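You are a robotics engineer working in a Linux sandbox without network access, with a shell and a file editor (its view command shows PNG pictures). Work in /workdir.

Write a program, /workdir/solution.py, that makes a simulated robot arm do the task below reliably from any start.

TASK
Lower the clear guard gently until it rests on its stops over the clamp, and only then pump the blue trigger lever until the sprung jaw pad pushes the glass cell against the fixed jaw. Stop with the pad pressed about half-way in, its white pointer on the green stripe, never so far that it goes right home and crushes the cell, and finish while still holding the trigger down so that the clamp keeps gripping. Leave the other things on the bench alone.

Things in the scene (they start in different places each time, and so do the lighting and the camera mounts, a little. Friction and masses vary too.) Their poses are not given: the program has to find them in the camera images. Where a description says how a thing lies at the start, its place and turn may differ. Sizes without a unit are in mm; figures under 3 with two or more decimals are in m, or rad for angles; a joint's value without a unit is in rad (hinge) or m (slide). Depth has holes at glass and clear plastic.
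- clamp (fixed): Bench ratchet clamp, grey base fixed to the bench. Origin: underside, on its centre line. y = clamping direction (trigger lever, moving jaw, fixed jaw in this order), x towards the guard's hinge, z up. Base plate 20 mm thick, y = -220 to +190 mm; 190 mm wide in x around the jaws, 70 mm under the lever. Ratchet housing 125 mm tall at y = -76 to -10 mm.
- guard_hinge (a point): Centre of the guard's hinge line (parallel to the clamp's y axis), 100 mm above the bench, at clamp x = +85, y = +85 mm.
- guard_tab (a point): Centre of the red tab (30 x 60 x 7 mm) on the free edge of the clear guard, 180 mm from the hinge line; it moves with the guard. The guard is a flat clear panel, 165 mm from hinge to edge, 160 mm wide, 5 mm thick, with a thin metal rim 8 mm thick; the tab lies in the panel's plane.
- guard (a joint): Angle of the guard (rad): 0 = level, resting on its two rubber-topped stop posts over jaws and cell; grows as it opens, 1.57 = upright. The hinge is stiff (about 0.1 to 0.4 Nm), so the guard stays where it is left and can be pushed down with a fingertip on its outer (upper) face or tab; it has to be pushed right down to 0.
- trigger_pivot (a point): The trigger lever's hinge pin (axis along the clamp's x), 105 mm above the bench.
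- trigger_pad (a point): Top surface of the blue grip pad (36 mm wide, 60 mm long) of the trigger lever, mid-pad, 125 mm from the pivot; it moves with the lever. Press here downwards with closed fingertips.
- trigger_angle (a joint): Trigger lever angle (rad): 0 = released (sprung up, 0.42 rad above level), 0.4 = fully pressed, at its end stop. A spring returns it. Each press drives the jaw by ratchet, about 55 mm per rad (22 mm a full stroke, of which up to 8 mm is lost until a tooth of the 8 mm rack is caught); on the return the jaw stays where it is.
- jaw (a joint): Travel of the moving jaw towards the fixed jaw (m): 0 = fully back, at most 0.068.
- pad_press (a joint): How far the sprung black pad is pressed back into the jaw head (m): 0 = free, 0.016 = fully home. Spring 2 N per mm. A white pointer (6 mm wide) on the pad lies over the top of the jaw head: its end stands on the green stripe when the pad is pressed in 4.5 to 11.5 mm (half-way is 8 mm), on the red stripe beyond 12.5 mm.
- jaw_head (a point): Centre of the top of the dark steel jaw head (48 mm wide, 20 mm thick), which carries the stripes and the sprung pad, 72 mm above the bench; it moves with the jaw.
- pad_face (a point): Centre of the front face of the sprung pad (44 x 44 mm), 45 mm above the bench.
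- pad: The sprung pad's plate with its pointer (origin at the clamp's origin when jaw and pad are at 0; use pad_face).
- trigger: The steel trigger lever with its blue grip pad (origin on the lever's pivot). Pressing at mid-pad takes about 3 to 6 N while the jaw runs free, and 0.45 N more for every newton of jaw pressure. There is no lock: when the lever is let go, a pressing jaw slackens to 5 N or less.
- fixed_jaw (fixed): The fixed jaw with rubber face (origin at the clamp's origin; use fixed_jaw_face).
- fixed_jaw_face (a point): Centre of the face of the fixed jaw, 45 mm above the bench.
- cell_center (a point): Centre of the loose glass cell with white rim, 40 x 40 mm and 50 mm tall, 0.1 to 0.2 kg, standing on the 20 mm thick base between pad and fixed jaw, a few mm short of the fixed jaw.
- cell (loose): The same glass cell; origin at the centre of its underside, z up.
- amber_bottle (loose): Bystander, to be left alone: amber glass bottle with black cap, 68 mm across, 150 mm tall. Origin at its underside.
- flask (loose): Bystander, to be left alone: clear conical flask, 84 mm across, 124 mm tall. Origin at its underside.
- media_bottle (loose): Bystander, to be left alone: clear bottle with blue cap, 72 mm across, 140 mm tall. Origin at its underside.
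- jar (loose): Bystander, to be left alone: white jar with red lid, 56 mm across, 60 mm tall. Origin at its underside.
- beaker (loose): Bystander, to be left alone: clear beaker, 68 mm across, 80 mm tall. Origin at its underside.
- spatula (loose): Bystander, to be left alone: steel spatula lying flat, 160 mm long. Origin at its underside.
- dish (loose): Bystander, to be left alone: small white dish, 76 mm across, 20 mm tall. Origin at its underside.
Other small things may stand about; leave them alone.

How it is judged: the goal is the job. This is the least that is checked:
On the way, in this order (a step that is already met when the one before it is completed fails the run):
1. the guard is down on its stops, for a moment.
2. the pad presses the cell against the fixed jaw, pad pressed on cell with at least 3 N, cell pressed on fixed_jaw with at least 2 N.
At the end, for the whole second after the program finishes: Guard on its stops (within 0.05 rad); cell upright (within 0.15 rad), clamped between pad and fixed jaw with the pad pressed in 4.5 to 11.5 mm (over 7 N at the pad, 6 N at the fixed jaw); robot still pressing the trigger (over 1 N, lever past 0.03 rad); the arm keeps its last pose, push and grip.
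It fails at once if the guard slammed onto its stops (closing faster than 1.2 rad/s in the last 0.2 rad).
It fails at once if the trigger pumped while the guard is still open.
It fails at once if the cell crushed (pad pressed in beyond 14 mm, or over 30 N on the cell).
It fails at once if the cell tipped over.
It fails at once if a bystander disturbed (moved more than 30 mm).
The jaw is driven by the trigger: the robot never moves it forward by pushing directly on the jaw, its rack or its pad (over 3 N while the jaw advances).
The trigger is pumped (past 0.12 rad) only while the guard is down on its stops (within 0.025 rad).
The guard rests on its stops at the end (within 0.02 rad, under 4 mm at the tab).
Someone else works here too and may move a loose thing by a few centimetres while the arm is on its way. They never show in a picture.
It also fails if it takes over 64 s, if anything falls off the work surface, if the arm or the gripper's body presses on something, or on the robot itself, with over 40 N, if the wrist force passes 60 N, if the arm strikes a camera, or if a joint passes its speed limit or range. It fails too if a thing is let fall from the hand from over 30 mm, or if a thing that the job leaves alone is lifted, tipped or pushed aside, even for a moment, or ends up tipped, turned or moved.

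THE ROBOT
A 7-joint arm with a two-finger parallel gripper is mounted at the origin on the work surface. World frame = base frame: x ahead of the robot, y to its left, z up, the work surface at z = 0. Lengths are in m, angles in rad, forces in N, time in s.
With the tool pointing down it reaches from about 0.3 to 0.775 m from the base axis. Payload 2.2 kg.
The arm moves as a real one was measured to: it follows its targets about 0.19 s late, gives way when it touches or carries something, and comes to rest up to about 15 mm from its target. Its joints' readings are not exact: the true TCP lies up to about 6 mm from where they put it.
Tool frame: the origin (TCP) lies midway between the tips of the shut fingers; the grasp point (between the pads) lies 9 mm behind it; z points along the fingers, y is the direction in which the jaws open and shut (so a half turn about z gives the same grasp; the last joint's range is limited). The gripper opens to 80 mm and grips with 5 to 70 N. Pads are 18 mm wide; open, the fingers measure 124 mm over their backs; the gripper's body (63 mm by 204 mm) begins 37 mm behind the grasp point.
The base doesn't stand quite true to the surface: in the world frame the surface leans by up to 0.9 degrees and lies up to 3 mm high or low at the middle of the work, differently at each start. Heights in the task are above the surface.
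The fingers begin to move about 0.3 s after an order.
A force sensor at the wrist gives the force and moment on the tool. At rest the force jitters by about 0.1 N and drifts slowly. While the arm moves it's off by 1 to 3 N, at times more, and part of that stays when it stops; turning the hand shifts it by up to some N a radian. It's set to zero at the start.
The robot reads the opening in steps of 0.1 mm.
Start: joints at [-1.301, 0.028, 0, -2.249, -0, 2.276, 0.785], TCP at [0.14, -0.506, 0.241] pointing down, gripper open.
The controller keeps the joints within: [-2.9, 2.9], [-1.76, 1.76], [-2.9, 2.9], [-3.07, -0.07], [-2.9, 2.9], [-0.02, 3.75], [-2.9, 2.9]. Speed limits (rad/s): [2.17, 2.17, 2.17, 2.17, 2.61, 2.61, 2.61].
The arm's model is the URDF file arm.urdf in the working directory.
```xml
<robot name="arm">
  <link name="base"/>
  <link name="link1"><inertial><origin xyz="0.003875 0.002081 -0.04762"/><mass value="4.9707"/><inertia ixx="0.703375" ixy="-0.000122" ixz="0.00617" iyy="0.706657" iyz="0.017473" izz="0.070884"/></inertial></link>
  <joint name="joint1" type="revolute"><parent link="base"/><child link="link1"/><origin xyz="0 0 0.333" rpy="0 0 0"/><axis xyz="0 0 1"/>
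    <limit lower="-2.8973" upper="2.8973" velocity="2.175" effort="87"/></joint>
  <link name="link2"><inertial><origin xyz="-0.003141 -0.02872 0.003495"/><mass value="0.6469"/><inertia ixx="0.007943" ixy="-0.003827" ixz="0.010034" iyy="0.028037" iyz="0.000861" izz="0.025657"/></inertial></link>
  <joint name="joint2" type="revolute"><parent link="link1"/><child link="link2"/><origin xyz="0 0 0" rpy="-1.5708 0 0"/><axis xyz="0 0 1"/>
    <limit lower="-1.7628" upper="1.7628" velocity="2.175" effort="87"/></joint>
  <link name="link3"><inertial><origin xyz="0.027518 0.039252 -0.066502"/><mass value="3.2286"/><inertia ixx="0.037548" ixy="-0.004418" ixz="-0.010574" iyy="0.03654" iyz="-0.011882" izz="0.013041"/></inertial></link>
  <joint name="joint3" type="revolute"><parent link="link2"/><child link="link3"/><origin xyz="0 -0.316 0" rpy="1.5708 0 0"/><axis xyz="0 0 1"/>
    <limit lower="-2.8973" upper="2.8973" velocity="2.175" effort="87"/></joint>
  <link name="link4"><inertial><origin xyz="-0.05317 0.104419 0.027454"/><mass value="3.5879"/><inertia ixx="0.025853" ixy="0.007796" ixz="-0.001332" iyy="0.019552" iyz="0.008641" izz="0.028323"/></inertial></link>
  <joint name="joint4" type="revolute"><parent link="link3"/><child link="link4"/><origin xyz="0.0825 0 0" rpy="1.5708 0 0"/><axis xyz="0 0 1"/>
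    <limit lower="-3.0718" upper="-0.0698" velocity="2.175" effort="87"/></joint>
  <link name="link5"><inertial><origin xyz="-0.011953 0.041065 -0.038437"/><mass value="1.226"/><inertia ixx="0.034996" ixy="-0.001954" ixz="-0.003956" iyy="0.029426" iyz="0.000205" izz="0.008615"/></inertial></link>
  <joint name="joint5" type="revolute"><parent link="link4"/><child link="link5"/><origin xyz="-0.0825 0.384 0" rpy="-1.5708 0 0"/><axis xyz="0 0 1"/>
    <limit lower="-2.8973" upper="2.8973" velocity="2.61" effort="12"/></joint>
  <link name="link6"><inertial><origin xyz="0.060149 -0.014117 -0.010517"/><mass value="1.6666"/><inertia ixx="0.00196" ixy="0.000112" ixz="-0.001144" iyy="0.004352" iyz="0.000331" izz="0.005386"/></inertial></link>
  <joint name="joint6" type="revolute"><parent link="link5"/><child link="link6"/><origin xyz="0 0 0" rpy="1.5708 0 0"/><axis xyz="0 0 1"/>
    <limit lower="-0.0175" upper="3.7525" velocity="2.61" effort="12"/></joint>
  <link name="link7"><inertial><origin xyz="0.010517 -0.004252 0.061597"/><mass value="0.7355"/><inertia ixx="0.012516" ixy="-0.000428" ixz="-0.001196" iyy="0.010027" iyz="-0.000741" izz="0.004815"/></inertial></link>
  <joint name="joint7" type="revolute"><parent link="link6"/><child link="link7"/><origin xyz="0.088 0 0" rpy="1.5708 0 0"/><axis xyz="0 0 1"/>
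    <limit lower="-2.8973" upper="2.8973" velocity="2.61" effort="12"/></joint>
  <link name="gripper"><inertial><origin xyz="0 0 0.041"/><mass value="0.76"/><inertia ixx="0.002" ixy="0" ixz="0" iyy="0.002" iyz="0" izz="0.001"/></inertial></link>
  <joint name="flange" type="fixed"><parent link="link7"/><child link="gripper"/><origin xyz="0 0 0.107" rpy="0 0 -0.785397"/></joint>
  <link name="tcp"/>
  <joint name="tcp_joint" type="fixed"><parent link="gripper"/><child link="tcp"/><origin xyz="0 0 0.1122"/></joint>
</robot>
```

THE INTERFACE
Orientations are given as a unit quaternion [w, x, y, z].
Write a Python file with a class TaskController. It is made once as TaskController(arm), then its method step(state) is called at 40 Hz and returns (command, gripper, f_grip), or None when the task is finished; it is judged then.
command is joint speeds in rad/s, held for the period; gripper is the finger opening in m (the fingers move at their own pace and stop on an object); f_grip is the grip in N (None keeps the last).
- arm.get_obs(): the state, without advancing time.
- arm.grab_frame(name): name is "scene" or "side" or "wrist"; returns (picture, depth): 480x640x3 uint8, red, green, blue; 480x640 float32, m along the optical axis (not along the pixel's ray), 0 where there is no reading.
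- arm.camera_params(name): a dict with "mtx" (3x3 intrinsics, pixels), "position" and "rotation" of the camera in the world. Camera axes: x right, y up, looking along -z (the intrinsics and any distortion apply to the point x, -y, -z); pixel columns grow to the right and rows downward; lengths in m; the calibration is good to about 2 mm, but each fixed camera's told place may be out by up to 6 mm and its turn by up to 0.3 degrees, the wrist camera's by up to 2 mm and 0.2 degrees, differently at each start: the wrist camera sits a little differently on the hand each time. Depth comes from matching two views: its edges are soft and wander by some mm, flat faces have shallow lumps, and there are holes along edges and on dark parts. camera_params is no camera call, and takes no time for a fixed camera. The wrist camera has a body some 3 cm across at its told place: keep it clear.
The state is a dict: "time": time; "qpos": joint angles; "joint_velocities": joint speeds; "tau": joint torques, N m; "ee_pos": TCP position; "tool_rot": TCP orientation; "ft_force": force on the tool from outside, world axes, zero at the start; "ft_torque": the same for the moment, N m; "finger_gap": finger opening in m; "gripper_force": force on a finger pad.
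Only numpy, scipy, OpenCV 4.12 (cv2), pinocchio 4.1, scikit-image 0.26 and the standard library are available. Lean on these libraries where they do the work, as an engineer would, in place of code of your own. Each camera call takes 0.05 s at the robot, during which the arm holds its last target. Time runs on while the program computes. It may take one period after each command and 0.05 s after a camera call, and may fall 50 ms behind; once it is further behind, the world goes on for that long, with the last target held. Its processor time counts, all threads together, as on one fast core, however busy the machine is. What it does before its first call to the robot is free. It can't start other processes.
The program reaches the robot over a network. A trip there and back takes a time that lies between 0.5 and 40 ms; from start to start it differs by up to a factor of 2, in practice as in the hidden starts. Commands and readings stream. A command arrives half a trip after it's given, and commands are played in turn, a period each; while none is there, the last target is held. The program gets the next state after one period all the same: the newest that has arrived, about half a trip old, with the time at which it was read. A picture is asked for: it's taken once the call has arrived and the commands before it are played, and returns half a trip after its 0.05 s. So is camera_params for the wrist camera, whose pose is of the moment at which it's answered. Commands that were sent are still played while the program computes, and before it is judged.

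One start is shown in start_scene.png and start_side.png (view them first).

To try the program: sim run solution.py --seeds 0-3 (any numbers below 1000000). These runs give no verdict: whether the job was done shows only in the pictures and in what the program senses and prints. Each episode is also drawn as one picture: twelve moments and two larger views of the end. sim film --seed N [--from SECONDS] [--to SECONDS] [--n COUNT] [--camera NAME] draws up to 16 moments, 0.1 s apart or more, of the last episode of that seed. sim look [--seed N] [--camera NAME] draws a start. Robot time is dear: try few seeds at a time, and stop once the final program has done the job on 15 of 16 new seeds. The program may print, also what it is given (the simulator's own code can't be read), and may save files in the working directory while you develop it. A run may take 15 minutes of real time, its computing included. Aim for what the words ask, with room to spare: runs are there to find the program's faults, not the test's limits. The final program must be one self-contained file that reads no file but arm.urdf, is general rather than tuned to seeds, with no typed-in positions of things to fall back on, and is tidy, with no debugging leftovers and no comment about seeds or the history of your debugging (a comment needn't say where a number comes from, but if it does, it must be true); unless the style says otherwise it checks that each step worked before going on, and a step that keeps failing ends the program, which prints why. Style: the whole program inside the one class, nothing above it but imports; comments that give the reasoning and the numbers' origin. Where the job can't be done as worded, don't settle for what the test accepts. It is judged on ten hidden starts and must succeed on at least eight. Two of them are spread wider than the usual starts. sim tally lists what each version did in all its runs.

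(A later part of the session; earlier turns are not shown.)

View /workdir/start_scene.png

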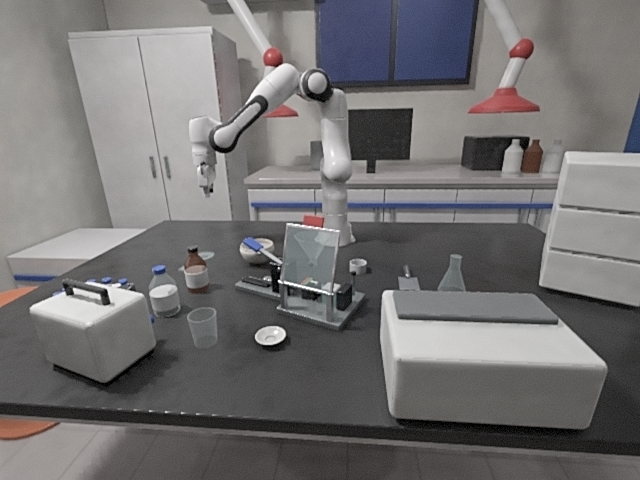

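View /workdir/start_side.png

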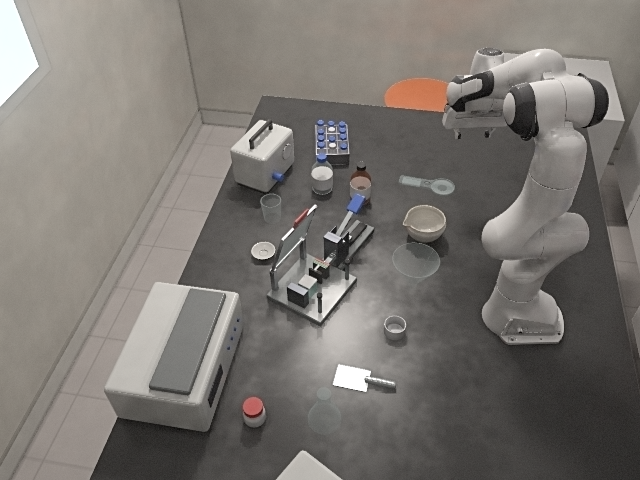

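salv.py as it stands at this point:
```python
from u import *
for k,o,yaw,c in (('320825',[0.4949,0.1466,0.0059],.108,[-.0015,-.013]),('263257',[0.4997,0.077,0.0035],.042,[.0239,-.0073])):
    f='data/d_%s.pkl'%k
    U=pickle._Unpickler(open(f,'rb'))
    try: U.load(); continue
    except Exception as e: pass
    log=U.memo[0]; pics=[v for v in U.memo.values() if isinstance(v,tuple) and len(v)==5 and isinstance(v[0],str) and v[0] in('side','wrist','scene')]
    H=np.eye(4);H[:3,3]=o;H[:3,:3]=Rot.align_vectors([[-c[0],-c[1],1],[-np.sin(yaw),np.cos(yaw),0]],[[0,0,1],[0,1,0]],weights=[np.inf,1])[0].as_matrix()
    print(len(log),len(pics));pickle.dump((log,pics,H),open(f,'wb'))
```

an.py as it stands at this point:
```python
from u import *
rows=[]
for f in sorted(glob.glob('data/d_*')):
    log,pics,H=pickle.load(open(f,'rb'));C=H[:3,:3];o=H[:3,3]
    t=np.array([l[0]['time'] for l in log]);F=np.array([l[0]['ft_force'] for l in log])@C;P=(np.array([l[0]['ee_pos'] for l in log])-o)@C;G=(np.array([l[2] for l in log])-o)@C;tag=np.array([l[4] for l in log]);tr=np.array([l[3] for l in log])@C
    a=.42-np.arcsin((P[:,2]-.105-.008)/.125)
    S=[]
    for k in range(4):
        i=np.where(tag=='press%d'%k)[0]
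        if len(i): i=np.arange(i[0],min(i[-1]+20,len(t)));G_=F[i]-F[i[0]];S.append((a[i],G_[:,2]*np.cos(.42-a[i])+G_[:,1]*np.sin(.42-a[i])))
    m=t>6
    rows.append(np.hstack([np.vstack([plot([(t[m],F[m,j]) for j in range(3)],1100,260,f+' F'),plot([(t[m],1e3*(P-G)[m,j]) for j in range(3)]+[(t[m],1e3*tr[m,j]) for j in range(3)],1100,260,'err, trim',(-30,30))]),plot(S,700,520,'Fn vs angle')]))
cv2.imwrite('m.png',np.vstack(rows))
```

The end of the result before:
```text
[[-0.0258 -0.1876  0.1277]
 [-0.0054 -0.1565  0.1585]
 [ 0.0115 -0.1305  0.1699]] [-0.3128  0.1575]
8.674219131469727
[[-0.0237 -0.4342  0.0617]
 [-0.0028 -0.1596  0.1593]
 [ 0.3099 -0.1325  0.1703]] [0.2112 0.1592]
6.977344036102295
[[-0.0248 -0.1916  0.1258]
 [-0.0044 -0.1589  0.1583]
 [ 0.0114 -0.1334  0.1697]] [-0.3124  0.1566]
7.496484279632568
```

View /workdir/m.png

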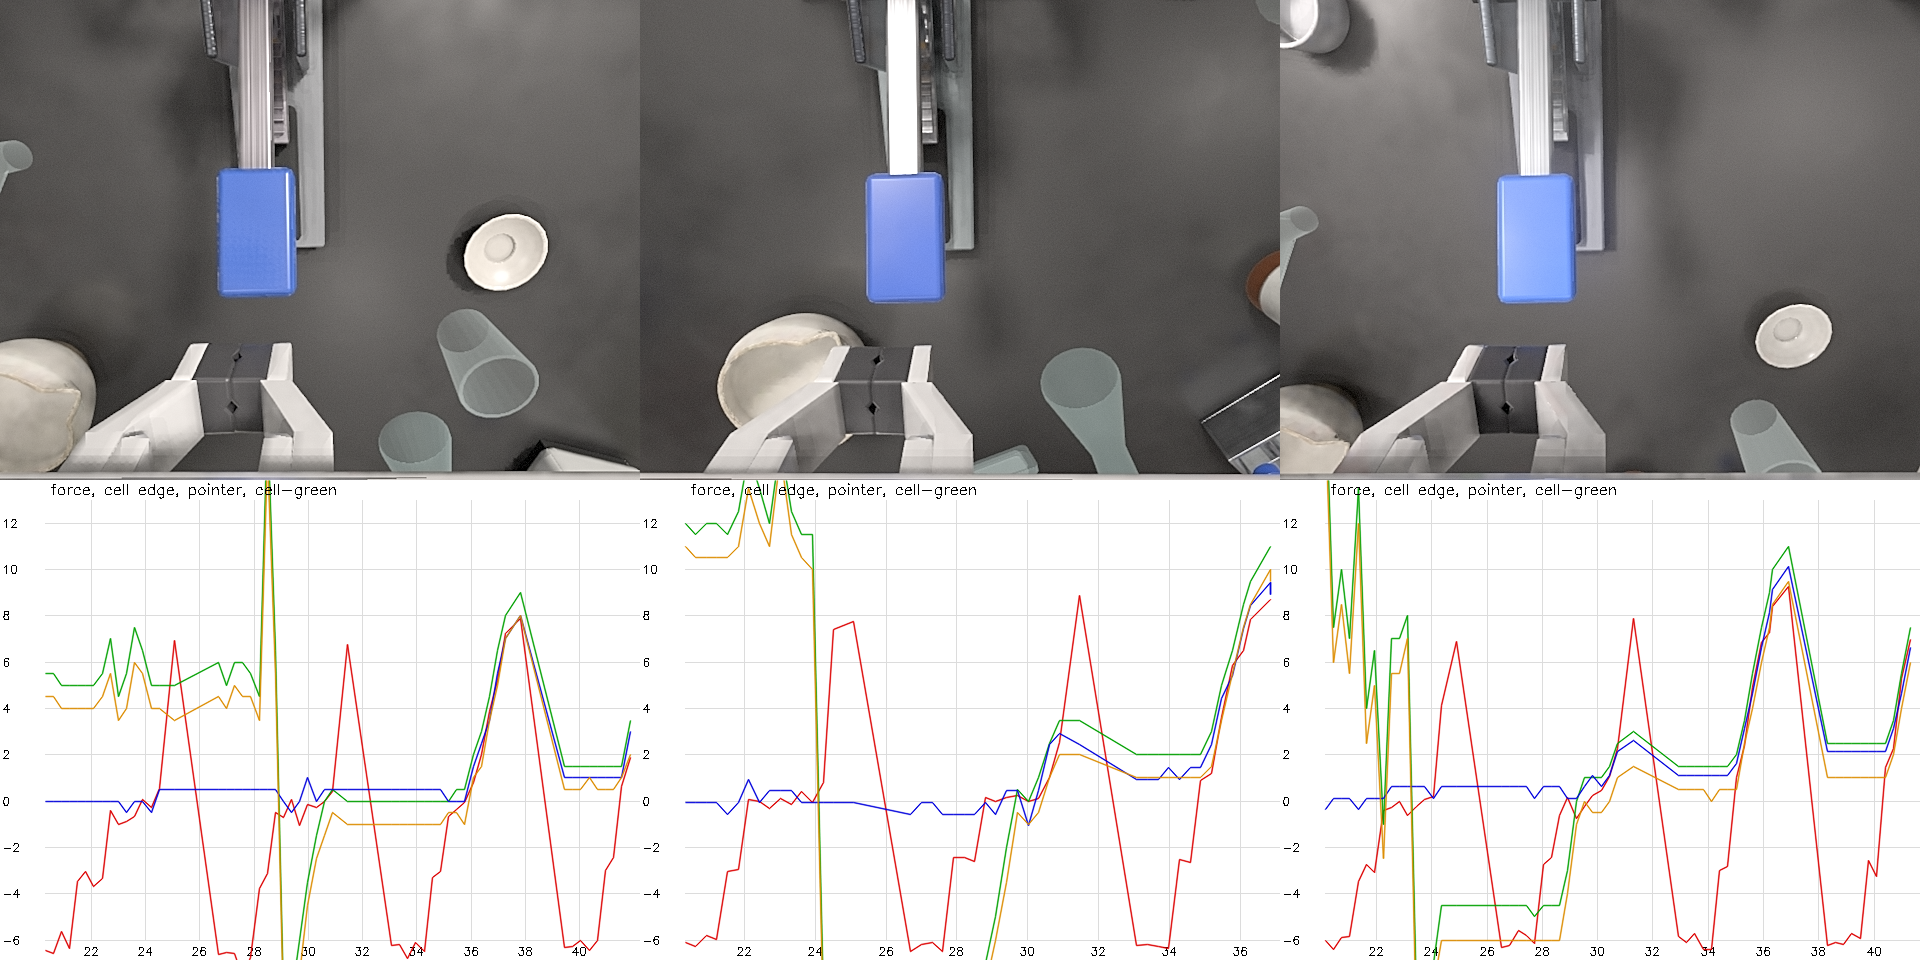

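```bash
cd /workdir; cat > solution.py <<'E'
from collections import deque
from itertools import cycle
from types import SimpleNamespace

import cv2
import numpy as np
import pinocchio as pin
from scipy.spatial.transform import Rotation
from skimage.measure import label, regionprops


class TaskController:
    """Lowers the clamp's guard, then pumps its trigger until the pad is half-way in.

    The fixed cameras find the clamp roughly, the wrist camera finely. Both pushes are
    made with shut fingertips. The pad's press is measured twice over: from the force
    on the lever, and from the white pointer as the side camera sees it.

    The job is a generator that yields joint speeds once a period; a step that cannot
    be done raises RuntimeError. Units are m, rad, N and s. Places are in the clamp's
    frame unless they are said to be in the world's.
    """

    # The arm.
    DT = 0.025
    LAG_STEPS = 9             # the stated 0.19 s of lag, plus a network trip
    JOINT_SPEED = 1.5         # about 70 % of the lowest speed limit
    BUMP_FORCE = 20.0         # well over the sensor's error, half the 40 N allowed
    FLIP = np.diag([1.0, -1.0, -1.0])   # half a turn about x: z down, or z ahead

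    # The clamp, as the task describes it.
    HINGE = np.array([0.085, 0.085, 0.100])
    TAB_RADIUS = 0.180
    TAB_HALF_THICKNESS = 0.0035
    LEVER_RADIUS = 0.125
    LEVER_SLOPE = 0.42
    GRIP_PAD_AREA = 0.036 * 0.060
    STRIPE_HEIGHT = 0.072
    STRIPE_LENGTH = 0.048
    HALF_WAY = 0.008
    LEVER_STIFFNESS = 0.45 * 2000.0     # N on the lever for each m of pad press

    # Sizes the task does not give, measured in wrist pictures: the pivot's y, and
    # how far the grip pad's top lies above the lever's axis.
    PIVOT = np.array([0.0, -0.045, 0.105])
    GRIP_PAD_RISE = 0.008

    RED, GREEN, BLUE = 0, 63, 113       # OpenCV hues, read from the pictures

    # On a slope the 18 mm wide fingertips touch with their edge, not their middle.
    TIP_EDGE = 0.008
    # A stroke ends short of the end stop (0.4), whose force could be taken for the
    # pad's. It still drives 20 mm, which is two teeth of the rack, like a full one.
    STROKE = 0.36
    LEVER_CLEAR = -0.10       # lever angle that puts the fingertips 12 mm over the pad
    LAST_STROKE_TIME = 53.0   # leaves 11 of the 64 s for a slow stroke and its checks

    def __init__(self, arm):
        self.arm = arm
        self.model = pin.buildModelFromUrdf("arm.urdf")
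        self.data = self.model.createData()
        self.tcp = self.model.getFrameId("tcp")
        self.state = None
        self.forces = deque(maxlen=4)
        self.clamp = pin.SE3.Identity()       # the clamp's pose in the world
        self.joints = None                    # joint target: the sum of the commands
        self.goal = self.turn = None          # wanted TCP pose in the world
        self.past_goals = deque(maxlen=self.LAG_STEPS)
        self.trim = np.zeros(3)               # lead that makes up for friction and load
        self.free_force = None                # lever force while the jaw runs free
        self.free_pointer = None              # pointer reading while the pad is free
        self.program = self.job()

    def step(self, state):
        self.state = state
        self.forces.append(state["ft_force"])
        try:
            speeds = next(self.program, None)
        except RuntimeError as reason:
            print(f"Stopped at {state['time']:.1f} s: {reason}.")
            return None
        return None if speeds is None else (speeds, 0.0, 40.0)

    def job(self):
        self.joints = np.array(self.state["qpos"])
        self.goal, self.turn = self.forward(self.joints)
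        guard_angle = yield from self.find_clamp()
        yield from self.lower_guard(guard_angle)
        yield from self.go_to_trigger()
        yield from self.pump()

    # ------------------------------------------------------------ finding the clamp

    def find_clamp(self):
        """Sets the clamp's pose and returns the guard's angle."""
        mount = self.turn.T @ (self.arm.camera_params("wrist")["position"] - self.goal)
        for _ in range(3):
            guesses = self.guess_clamp([self.look("scene"), self.look("side")])
            if guesses:
                break
        else:
            raise RuntimeError("the fixed cameras show no blue trigger pad")

        # Travel well above the upright guard, whose tab reaches 0.295.
        yield from self.move(np.r_[self.goal[:2], 0.36], self.turn, 0.9)
        # The wrist camera is mounted 0.35 rad off the fingers: tilt it to the vertical.
        tilt = Rotation.from_euler("y", -0.35).as_matrix() @ self.FLIP
        for (pose, angle), aside in zip(cycle(guesses), (0.06, 0.10, 0.03)):
            # From here tab and trigger are both in view, and the jaw clear of the guard.
            self.clamp = pose
            eye = self.to_world([self.on_guard(angle)[0] - aside, 0.0, 0.49])
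            turn = pose.rotation @ tilt
            yield from self.move(eye - turn @ mount, turn, 2.5)
            yield from self.hold(0.7)
            view = self.look("wrist")
            angle = self.see_guard(view) if self.refine_clamp(view) else None
            if angle is not None:
                return angle
        raise RuntimeError("the wrist camera does not find the trigger, stripe and tab")

    def guess_clamp(self, views):
        """Returns (clamp pose, guard angle) for each blue patch, the likeliest first.

        Bottle caps are blue too, so the clamp's shape is swung about each patch and
        scored against the depth pictures and the red patches that could be its tab.
        """
        tops = (((-0.012, 0.0, 0.012), (-0.03, -0.02), 0.125),     # ratchet housing
                ((-0.01, 0.01), (0.11, 0.125, 0.16), 0.07),        # cell and fixed jaw
                ((-0.06, -0.045), (0.05, 0.08, 0.11), 0.02),       # base plate
                ((-0.07, 0.07), (-0.2, -0.15, -0.1, -0.05), 0.0))  # bench by the lever
        shape = np.array([(x, y, z) for xs, ys, z in tops for x in xs for y in ys]
                         + [self.on_lever(0.0, radius) for radius in (0.04, 0.06, 0.08)])
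        yaws = Rotation.from_euler("z", np.arange(-np.pi, np.pi, 0.05)[:, None]).as_matrix()
        tabs = self.patch_centres(views, self.RED, 0.09, 0.33)
        worst = 0.05    # no single mismatch counts for more; a hole counts for half

        def score(pad, yaw):
            origin = (pad - yaw @ self.on_lever(0.0)) * [1, 1, 0]
            miss, angle = worst, np.pi / 2
            for x, y, z in (tabs - origin) @ yaw - self.HINGE:
                off_arc = np.hypot(np.hypot(x, z) - self.TAB_RADIUS, y)
                miss, angle = min((miss, angle), (off_arc, np.arctan2(z, -x)))
            cost = miss / 2
            for view in views:
                pixels, expected = self.project(view, shape @ yaw.T + origin)
                cols, rows = np.clip(pixels.round().astype(int), 0, [639, 479]).T
                depth = view.depth[rows, cols]
                mismatch = np.minimum(abs(depth - expected), worst)
                cost += np.where(depth > 0, mismatch, worst / 2).mean()
            return cost, pin.SE3(yaw, origin), angle

        fits = [min((score(pad, yaw) for yaw in yaws), key=lambda fit: fit[0])
                for pad in self.patch_centres(views, self.BLUE, 0.11, 0.21)]
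        return [fit[1:] for fit in sorted(fits, key=lambda fit: fit[0])]

    def refine_clamp(self, view):
        """Corrects the clamp's pose from a view from above; False if it cannot.

        The bench gives height and lean; grip pad and green stripe give the centre line.
        """
        cloud = self.points(view, np.mgrid[0:480:6, 0:640:6].reshape(2, -1).T)
        basis = np.c_[cloud[:, :2], np.ones(len(cloud))]
        plane = np.zeros(3)
        for band in (0.025, 0.012, 0.006, 0.003):
            bench = abs(cloud[:, 2] - basis @ plane) < band
            plane = np.linalg.lstsq(basis[bench], cloud[bench, 2], rcond=None)[0]

        def upright(along):
            axes = [np.r_[-plane[:2], 1.0], along]
            turn, _ = Rotation.align_vectors(axes, [[0, 0, 1], [0, 1, 0]], [np.inf, 1])
            return turn.as_matrix()

        x, y, _ = self.clamp.translation
        self.clamp = pin.SE3(upright(self.clamp.rotation[:, 1]), np.r_[x, y, plane @ [x, y, 1]])
        pad = self.see_grip_pad(view)
        stripe = self.find_patch(
            view, self.GREEN, np.array([0.0, 0.04, self.STRIPE_HEIGHT]),
            lambda width, length: width < 0.014 and abs(length - self.STRIPE_LENGTH) < 0.008)
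        if pad is None or stripe is None:
            return False
        pad, stripe = self.to_world([pad, stripe])
        turn = upright(stripe - pad)
        self.clamp = pin.SE3(turn, pad - turn @ self.on_lever(0.0))
        return True

    def see_grip_pad(self, view):
        """The middle of the released trigger's blue pad, or None."""
        return self.find_patch(
            view, self.BLUE, self.on_lever(0.0),
            lambda width, length: 0.75 < width * length / self.GRIP_PAD_AREA < 1.5)

    def see_guard(self, view):
        """The guard's angle from the red points on the tab's arc, or None."""
        red = [self.points(view, patch) for patch in self.patches(view, self.RED, 100)]
        if not red:
            return None
        x, y, z = (self.to_clamp(np.vstack(red)) - self.HINGE).T
        on_arc = (abs(np.hypot(x, z) - self.TAB_RADIUS) < 0.03) & (abs(y) < 0.045) & (z > -0.02)
        return np.median(np.arctan2(z, -x)[on_arc]) if on_arc.sum() > 100 else None

    # ------------------------------------------------------------------- the guard

    def lower_guard(self, angle):
        """Pushes the guard down until it is both felt and seen to be on its stops."""
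        turn = self.clamp.rotation @ self.FLIP
        for _ in range(3):
            start = angle + 0.17    # 30 mm clear of the tab
            behind = self.guard_tip(start)
            yield from self.move(behind + [0, 0, 0.07], turn, 1.4)
            yield from self.move(behind, turn, 1.0)
            yield from self.settle()
            seated = yield from self.push_guard(start)

            yield from self.move(self.goal + [0, 0, 0.12], turn, 1.4)
            yield from self.hold(0.5)
            angle = self.see_guard(self.look("wrist"))
            if angle is None:
                raise RuntimeError("the guard's tab is not to be seen after the push")
            # The camera sees the tab's upper face; 0.035 rad is the arm's 6 mm of error.
            angle -= self.TAB_HALF_THICKNESS / self.TAB_RADIUS
            if seated and angle < 0.035:
                return
        raise RuntimeError("the guard does not come down onto its stops")

    def push_guard(self, start):
        """Follows the tab's arc down; True if it meets a firm stop near the level."""
        # A quarter of the 1.2 rad/s that is a slam, and slower yet for the last 20 mm.
        for angle in np.arange(start, 0.11, -0.3 * self.DT):
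            yield self.track(self.guard_tip(angle), self.turn)
        yield from self.settle()
        zero = self.force()
        for angle in np.arange(0.11, -0.12, -0.07 * self.DT):
            yield self.track(self.guard_tip(angle), self.turn)
            # The hinge alone resists with 2.2 N at most (0.4 Nm at the tab).
            if (self.force() - zero)[2] > 5.0:
                yield from self.hold(0.3)
                return abs(self.state["ee_pos"][2] - self.guard_tip(0.0)[2]) < 0.012
        return False

    def guard_tip(self, angle):
        """The TCP's place in the world when it touches the tab's outer face."""
        face = self.TAB_HALF_THICKNESS * np.array([np.sin(angle), 0.0, np.cos(angle)])
        return self.to_world(self.on_guard(angle) + face + [self.TIP_EDGE, 0.0, 0.0])

    def on_guard(self, angle):
        return self.HINGE + self.TAB_RADIUS * np.array([-np.cos(angle), 0.0, np.sin(angle)])

    # ----------------------------------------------------------------- the trigger

    def go_to_trigger(self):
        """Brings the fingertips over the grip pad, the hand's long side across the lever.

        The arm's error changes with its posture, so the pad is located again from close.
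        """
        turn = self.clamp.rotation @ Rotation.from_euler("z", np.pi / 2).as_matrix() @ self.FLIP
        for hover in ([0.0, -0.02, 0.06], [-0.02, -0.04, 0.09], [0.02, -0.03, 0.12]):
            yield from self.move(self.to_world(self.on_lever(0.0) + hover), turn, 2.0)
            yield from self.hold(0.6)
            pad = self.see_grip_pad(self.look("wrist"))
            if pad is not None:
                break
        else:
            raise RuntimeError("the trigger's pad is not where it was seen before")
        self.clamp = pin.SE3(self.clamp.rotation, self.to_world(pad - self.on_lever(0.0)))
        yield from self.move(self.lever_tip(self.LEVER_CLEAR), turn, 1.2)
        yield from self.settle()

    def pump(self):
        """Makes strokes until the pad is half-way in, and leaves the trigger held."""
        self.free_pointer = self.see_pointer()
        doubts = 0
        while True:
            unloaded_trim = self.trim
            angle, felt, seen = yield from self.stroke()
            press = self.combine(felt, seen)
            reading = f"{felt * 1000:.1f} mm by force, " + (
                "pointer unreadable" if seen is None else f"{seen * 1000:.1f} mm by the pointer")
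            if seen is not None and abs(seen - felt) > 0.003:
                # Letting go zeroes the force sensor afresh, which may settle the matter.
                doubts += 1
                if doubts >= 2 and press > self.HALF_WAY - 0.001:
                    raise RuntimeError(f"the measures of the press keep differing ({reading})")
            elif -0.001 < press - self.HALF_WAY < 0.002:
                print(f"Guard down, trigger held, pad pressed in {reading}.")
                return
            if self.state["time"] > self.LAST_STROKE_TIME:
                raise RuntimeError(f"no time is left for another stroke ({reading})")
            yield from self.release(angle, unloaded_trim)

    def stroke(self):
        """Presses until the pad is half-way in or the stroke is used up.

        Returns the lever angle aimed at, and the pad's press as felt and as seen.
        """
        yield from self.hold(0.5)
        zero = self.force()
        angle = touch = self.LEVER_CLEAR
        running = []        # lever forces just after the ratchet must have caught
        correction = 0.0    # what the pointer adds to the felt press

        def feel():
            normal = self.clamp.rotation @ self.lever_normal(self.lever_angle() - touch)
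            force = self.force() - zero
            push = force @ normal
            # Until it is measured, the free force is the top of the stated 3 to 6 N.
            press = max(push - (self.free_force or 6.0), 0.0) / self.LEVER_STIFFNESS
            return press, push, normal, force - push * normal

        while True:
            felt, push, normal, sideways = feel()
            # Travel counts from first touch (half the least lever force), which takes
            # the error of the cameras and joints out of it.
            if push < 1.5:
                touch = self.lever_angle()
                if touch > 0.15:
                    raise RuntimeError("the fingertips missed the trigger or slid off it")
            travel = self.lever_angle() - touch
            # A tooth is caught within 8 mm, or 0.145 rad.
            if self.free_force is None and travel > 0.18:
                running.append(push)
                if travel > 0.26:
                    self.free_force = min(np.median(running), 7.0)

            # The lagging arm goes on by about half a mm of press after its target stops.
            used_up = max(angle - touch, travel) > self.STROKE
            if used_up or felt + correction > self.HALF_WAY - 0.0005:
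                yield from self.hold(0.5)
                felt, seen = feel()[0], self.see_press()
                correction = self.combine(felt, seen) - felt
                if used_up or felt + correction > self.HALF_WAY - 0.0007:
                    return angle, felt, seen

            # 20 mm/s at the fingertips keeps the force sensor quiet; 7 mm/s near the goal.
            angle += (0.16 if felt < 0.004 else 0.055) * self.DT
            # The fingertips stick to the pad, so sideways they mostly yield to the
            # force; insisting on the path would only wind up a load.
            error = self.past_goals[0] - self.state["ee_pos"]
            along = (error @ normal) * normal
            self.learn_trim(along + 0.3 * (error - along) + 0.0008 * sideways)
            yield self.command(self.lever_tip(angle), self.turn)

    def release(self, angle, unloaded_trim):
        """Lets the lever rise under the fingertips, then leaves it."""
        # Some 5 mm further than the stroke began, since friction now holds the arm low.
        steps = round(1.3 / self.DT)
        angles = np.linspace(angle, self.LEVER_CLEAR, steps)
        trims = np.linspace(self.trim, np.r_[unloaded_trim[:2], 0.005], steps)
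        for angle, self.trim in zip(angles, trims):
            yield self.command(self.lever_tip(angle), self.turn)

    @staticmethod
    def combine(felt, seen):
        """The mean of the two measures, but a misread pointer shifts it 1.5 mm at most."""
        return felt if seen is None else felt + np.clip((seen - felt) / 2, -0.0015, 0.0015)

    def see_press(self):
        """The pad's press as the pointer shows it, or None."""
        pointer = None if self.free_pointer is None else self.see_pointer()
        return None if pointer is None else self.free_pointer - pointer

    def see_pointer(self):
        """How far the pointer's middle is ahead of the stripes' border, or None.

        Side pictures are averaged and redrawn from above at the stripes' height. A pixel
        there covers 3 mm, but filters shaped like the marks place them to under 1 mm.
        """
        cell = 0.0005
        x, y = np.mgrid[-0.05:0.05:cell, -0.015:0.16:cell]
        views = [self.look("side") for _ in range(2)]
        level = self.to_world(np.dstack([x, y, np.full_like(x, self.STRIPE_HEIGHT)]))
        pixels = self.project(views[0], level)[0].astype(np.float32)
        top = np.mean([cv2.remap(view.rgb, pixels, None, cv2.INTER_CUBIC) for view in views],
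                      axis=0, dtype=np.float32)

        # Two stripes of 8 x 48 mm, green ahead of red.
        greenness = cv2.blur(top[..., 1] - top[..., 0], (16, 96))
        border = np.roll(greenness, -8, axis=1) - np.roll(greenness, 8, axis=1)
        # A bar of 24 x 6 mm, brighter than what lies 10 mm to either side.
        bar = cv2.blur(top.mean(axis=2), (48, 12))
        ridge = bar - (np.roll(bar, 20, axis=0) + np.roll(bar, -20, axis=0)) / 2

        def peak(response, allowed):
            _, contrast, _, (col, row) = cv2.minMaxLoc(response, allowed.astype(np.uint8))
            return x[row, col], y[row, col], contrast

        x0, y0, stripe_contrast = peak(border, (abs(x) < 0.025) & (y > -0.01) & (y < 0.115))
        _, y1, pointer_contrast = peak(
            ridge, (abs(x - x0) < 0.005) & (y > y0 + 0.006) & (y < y0 + 0.036))
        # Under 5 grey levels of contrast the marks are hidden or lost in glare.
        return y1 - y0 if min(stripe_contrast, pointer_contrast) > 5.0 else None

    def lever_tip(self, angle):
        """The TCP's place in the world when it touches the middle of the grip pad."""
        return self.to_world(self.on_lever(angle) + [0.0, self.TIP_EDGE, 0.0])

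    def lever_angle(self):
        """The lever angle that the TCP's measured place stands for."""
        _, y, z = self.to_clamp(self.state["ee_pos"]) - [0.0, self.TIP_EDGE, 0.0] - self.PIVOT
        return self.LEVER_SLOPE - np.arctan2(z, -y) + self.GRIP_PAD_RISE / np.hypot(y, z)

    def lever_normal(self, angle):
        slope = self.LEVER_SLOPE - angle
        return np.array([0.0, np.sin(slope), np.cos(slope)])

    def on_lever(self, angle, radius=LEVER_RADIUS):
        normal = self.lever_normal(angle)
        return self.PIVOT + radius * np.cross([1, 0, 0], normal) + self.GRIP_PAD_RISE * normal

    # --------------------------------------------------------------------- cameras

    def look(self, name):
        """A picture with its camera, whose axes are made x right, y down, z ahead."""
        rgb, depth = self.arm.grab_frame(name)
        camera = self.arm.camera_params(name)
        turn = Rotation.from_quat(camera["rotation"], scalar_first=True).as_matrix()
        return SimpleNamespace(rgb=rgb, depth=depth, mtx=np.asarray(camera["mtx"]),
                               eye=np.asarray(camera["position"]), turn=turn @ self.FLIP)

    @staticmethod
    def patches(view, hue, least_pixels):
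        """The pixels (row, column) of each connected patch of a strong colour."""
        hsv = cv2.cvtColor(view.rgb, cv2.COLOR_RGB2HSV)
        off_hue = abs((hsv[..., 0].astype(np.int16) - hue + 90) % 180 - 90)
        mask = (off_hue < 12) & (hsv[..., 1] > 70) & (hsv[..., 2] > 35)
        return [r.coords for r in regionprops(label(mask)) if r.num_pixels >= least_pixels]

    def patch_centres(self, views, hue, lowest, highest):
        """World places of the patches that lie between two heights and near the arm."""
        clouds = [self.points(view, patch)
                  for view in views for patch in self.patches(view, hue, 25)]
        places = np.reshape([np.median(c, axis=0) for c in clouds if len(c) >= 10], (-1, 3))
        x, y, z = places.T
        return places[(z > lowest) & (z < highest) & (np.hypot(x, y) < 0.95)]

    def find_patch(self, view, hue, expected, size_fits):
        """The centre of the fitting patch nearest to a place (within 60 mm), or None.

        Its outline is laid onto the place's known height, which is sharper than depth.
        """
        eye = self.to_clamp(view.eye)
        best, nearest = None, 0.06
        for patch in self.patches(view, hue, 60):
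            rays = self.rays(view, patch) @ self.clamp.rotation
            flat = eye + rays * (expected[2] - eye[2]) / rays[:, 2:]
            size = cv2.minAreaRect(flat[:, :2].astype(np.float32))[1]
            distance = np.linalg.norm(flat.mean(axis=0) - expected)
            if distance < nearest and size_fits(*sorted(size)):
                best, nearest = flat.mean(axis=0), distance
        return best

    @staticmethod
    def rays(view, pixels):
        """World directions through pixels (row, column), of unit depth."""
        homogeneous = np.c_[pixels[:, ::-1], np.ones(len(pixels))]
        return homogeneous @ (view.turn @ np.linalg.inv(view.mtx)).T

    def points(self, view, pixels):
        """World points of those pixels that have a depth."""
        depth = view.depth[pixels[:, 0], pixels[:, 1]]
        return (view.eye + self.rays(view, pixels) * depth[:, None])[depth > 0]

    @staticmethod
    def project(view, places):
        """Pixels (column, row) and depths of world points."""
        image = (places - view.eye) @ (view.turn @ view.mtx.T)
        return image[..., :2] / image[..., 2:], image[..., 2]

    def to_world(self, places):
        return np.asarray(places) @ self.clamp.rotation.T + self.clamp.translation

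    def to_clamp(self, places):
        return (places - self.clamp.translation) @ self.clamp.rotation

    # ---------------------------------------------------------------------- motion

    def move(self, goal, turn, duration):
        """Moves through free space to a world pose, swinging round the arm's base."""
        start, end = (np.array([np.hypot(x, y), np.arctan2(y, x), z])
                      for x, y, z in (self.goal, goal))
        start_turn, swing = self.turn, pin.log3(turn @ self.turn.T)
        zero = self.force()
        for share in np.linspace(0.0, 1.0, round(duration / self.DT)):
            eased = share * share * (3.0 - 2.0 * share)
            radius, bearing, z = start + (end - start) * eased
            place = np.array([radius * np.cos(bearing), radius * np.sin(bearing), z])
            yield self.track(place, pin.exp3(swing * eased) @ start_turn)
            if np.linalg.norm(self.force() - zero) > self.BUMP_FORCE:
                raise RuntimeError("the hand met something on its way")

    def settle(self):
        """Waits, for twice the arm's lag at least, until the TCP is at its goal."""
        for waited in np.arange(0.0, 3.0, self.DT):
            yield self.track(self.goal, self.turn)
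            miss = np.linalg.norm(self.goal - self.state["ee_pos"])
            if waited > 0.4 and miss < 0.003:
                return
        # Tab and grip pad are large enough to be hit from 10 mm off.
        if miss > 0.010:
            raise RuntimeError(f"the arm stays {miss * 1000:.0f} mm from its goal")

    def hold(self, duration):
        """Leaves the joint target alone, so that pictures and forces are taken at rest."""
        for _ in range(round(duration / self.DT)):
            self.past_goals.append(self.goal)
            yield np.zeros(7)

    def track(self, goal, turn):
        """Like command, but when slow (under 0.1 m/s) it trims out the arm's error."""
        if self.past_goals and np.linalg.norm(goal - self.past_goals[0]) < 0.02:
            self.learn_trim(self.past_goals[0] - self.state["ee_pos"])
        return self.command(goal, turn)

    def learn_trim(self, error):
        """Integrates an error at 2 per s, slow enough to be stable with the arm's lag."""
        self.trim = np.clip(self.trim + 2.0 * self.DT * error, -0.035, 0.035)

    def command(self, goal, turn):
        """Joint speeds that take the target to a world pose (damped least squares)."""
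        joints = self.joints.copy()
        for _ in range(2):
            place, attitude = self.forward(joints)
            error = np.r_[goal + self.trim - place, pin.log3(turn @ attitude.T)]
            jacobian = pin.computeFrameJacobian(
                self.model, self.data, joints, self.tcp, pin.LOCAL_WORLD_ALIGNED)
            # The spare freedom keeps joint 3 near 0, and so the elbow up.
            posture = -0.1 * joints[2] * np.eye(7)[2]
            joints += posture + jacobian.T @ np.linalg.solve(
                jacobian @ jacobian.T + 1e-4 * np.eye(6), error - jacobian @ posture)
        joints = np.clip(joints, self.model.lowerPositionLimit + 0.05,
                         self.model.upperPositionLimit - 0.05)
        speeds = (joints - self.joints) / self.DT
        speeds /= max(1.0, abs(speeds).max() / self.JOINT_SPEED)
        self.joints = self.joints + speeds * self.DT
        self.goal, self.turn = goal, turn
        self.past_goals.append(goal)
        return speeds

    def forward(self, joints):
        pin.framesForwardKinematics(self.model, self.data, joints)
        pose = self.data.oMf[self.tcp]
        return pose.translation.copy(), pose.rotation.copy()

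    def force(self):
        """The wrist force in world axes, averaged over 0.1 s."""
        return np.mean(self.forces, axis=0)
E
cat > devtail.py <<'E'

import pickle
Base=TaskController
class TaskController(Base):
    def __init__(s,arm):
        s.log=[];s.pics=[];s.tag='';s.k=0
        super().__init__(arm)
    def step(s,st):
        r=super().step(st)
        s.log.append((st,s.joints.copy(),s.goal.copy(),s.trim.copy(),s.tag))
        if r is None:
            s.after=getattr(s,'after',0)+1
            if s.after<45: return np.zeros(7),0.,40.
            s.tag='end';print('1 s later: seen',s.see_press(),'F',(s.force()-s.z).round(1),'tcp',s.to_clamp(st['ee_pos']).round(4)); s.look('wrist')
            key='%06d'%(abs(s.arm.camera_params('side')['position'][0])*1e6%1e6);print('key',key)
            pickle.dump((s.log,s.pics,s.clamp.homogeneous),open('data/d_%s.pkl'%key,'wb'))
        return r
    def look(s,n):
        v=super().look(n)
        cp=dict(mtx=v.mtx,position=v.eye,rotation=Rotation.from_matrix(v.turn@s.FLIP).as_quat(scalar_first=True))
        if len(s.pics)<45: s.pics.append((n,s.state,(v.rgb,v.depth if n=='wrist' or not s.tag else None),cp,s.tag))
        return v
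    def see_guard(s,v):
        a=super().see_guard(v);R=s.clamp.rotation;s.tag='guard'
        print('t %.1f'%s.state['time'],'clamp',s.clamp.translation.round(3),'yaw %.2f'%np.arctan2(R[1,0],R[0,0]),'guard',a and round(a,3));return a
    def push_guard(s,a):
        r=yield from super().push_guard(a);print('seated',r,s.to_clamp(s.state['ee_pos']).round(4));return r
    def stroke(s):
        s.tag='press%d'%s.k;s.k+=1;i=len(s.log)
        r=yield from super().stroke(); s.z=s.log[i+19][0]['ft_force'];s.tag='rel'
        print('t %.1f stroke a %.3f felt %.1f seen %s free %.2f'%(s.state['time'],s.lever_angle(),r[1]*1e3,r[2] and round(r[2]*1e3,1),s.free_force or 0),'F',((s.force()-s.z)@s.clamp.rotation).round(1));return r
E
rm data/d_*; cat solution.py devtail.py > dev.py; sim run dev.py --seeds 4-6; sed -i 's/G_=F\[i\]-F\[i\[0\]\]/i=i[19:-20];G_=F[i]-F[i[0]]/; s/range(4)/range(6)/' an.py; python3 an.py 2>&1 | tail -1
```

View /workdir/m.png

```text
seed 4: ran (38.27 s, 0.12 s of it while the program computed)
  peaks (forces smoothed over 0.04 s; joint_speed as a share of its limit): {'wrist_N': 13.35, 'joint_speed': 0.57}
  printed:
    t 4.3 clamp [ 0.555 -0.023  0.007] yaw 0.16 guard 1.269
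    seated True [-0.0865  0.0852  0.1032]
    t 16.2 clamp [ 0.555 -0.023  0.007] yaw 0.16 guard 0.015
    t 24.7 stroke a 0.395 felt 0.0 seen 0.0 free 5.56 F [-0.1  2.   5.4]
    t 30.2 stroke a 0.394 felt 0.4 seen 1.0 free 5.56 F [-1.2  1.8  5.9]
    t 35.5 stroke a 0.284 felt 8.2 seen 9.0 free 5.56 F [-2.4  4.2 12.4]
    Guard down, trigger held, pad pressed in 8.2 mm by force, 9.0 mm by the pointer.
    1 s later: seen 0.009000000000000008 F [-3.   4.  12.3] tcp [-0.0024 -0.1579  0.1296]
    key 331599
seed 5: ran (37.28 s, 0.14 s of it while the program computed)
  peaks (forces smoothed over 0.04 s; joint_speed as a share of its limit): {'wrist_N': 12.13, 'joint_speed': 0.57}
  printed:
    t 4.3 clamp [0.558 0.156 0.004] yaw 0.15 guard 1.278
    seated True [-0.0863  0.0854  0.1058]
    t 16.0 clamp [0.558 0.156 0.004] yaw 0.15 guard 0.024
    t 24.3 stroke a 0.349 felt 0.1 seen -0.0 free 5.12 F [-0.8  2.5  5. ]
    t 29.5 stroke a 0.324 felt 4.6 seen 4.5 free 5.12 F [-2.1  2.8  9.1]
    t 34.6 stroke a 0.237 felt 7.4 seen 7.5 free 5.12 F [-2.5  4.  11.3]
    Guard down, trigger held, pad pressed in 7.4 mm by force, 7.5 mm by the pointer.
    1 s later: seen 0.007499999999999979 F [-3.3  3.6 11.1] tcp [-1.000e-04 -1.560e-01  1.351e-01]
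    key 287062
seed 6: ran (37.15 s, 0.14 s of it while the program computed)
  peaks (forces smoothed over 0.04 s; joint_speed as a share of its limit): {'wrist_N': 12.14, 'joint_speed': 0.55}
  printed:
    t 4.3 clamp [0.608 0.064 0.004] yaw 0.46 guard 1.122
    seated True [-0.0861  0.085   0.1052]
    t 15.5 clamp [0.608 0.064 0.004] yaw 0.46 guard 0.033
    t 23.9 stroke a 0.375 felt 0.0 seen 0.0 free 5.33 F [-0.6  2.5  5.2]
    t 29.3 stroke a 0.337 felt 5.2 seen 6.0 free 5.33 F [-2.1  3.3  9.8]
    t 34.4 stroke a 0.236 felt 7.7 seen 8.0 free 5.33 F [-1.4  4.  11.7]
    Guard down, trigger held, pad pressed in 7.7 mm by force, 8.0 mm by the pointer.
    1 s later: seen 0.007500000000000007 F [-3.   3.1 11.7] tcp [-0.0014 -0.1565  0.1354]
    key 319034
seed 4 drawn, picture: /workdir/pics/film_14_4.png
seed 5 drawn, picture: /workdir/pics/film_14_5.png
seed 6 drawn, picture: /workdir/pics/film_14_6.png
3 run
  a=.42-np.arcsin((P[:,2]-.105-.008)/.125)
```

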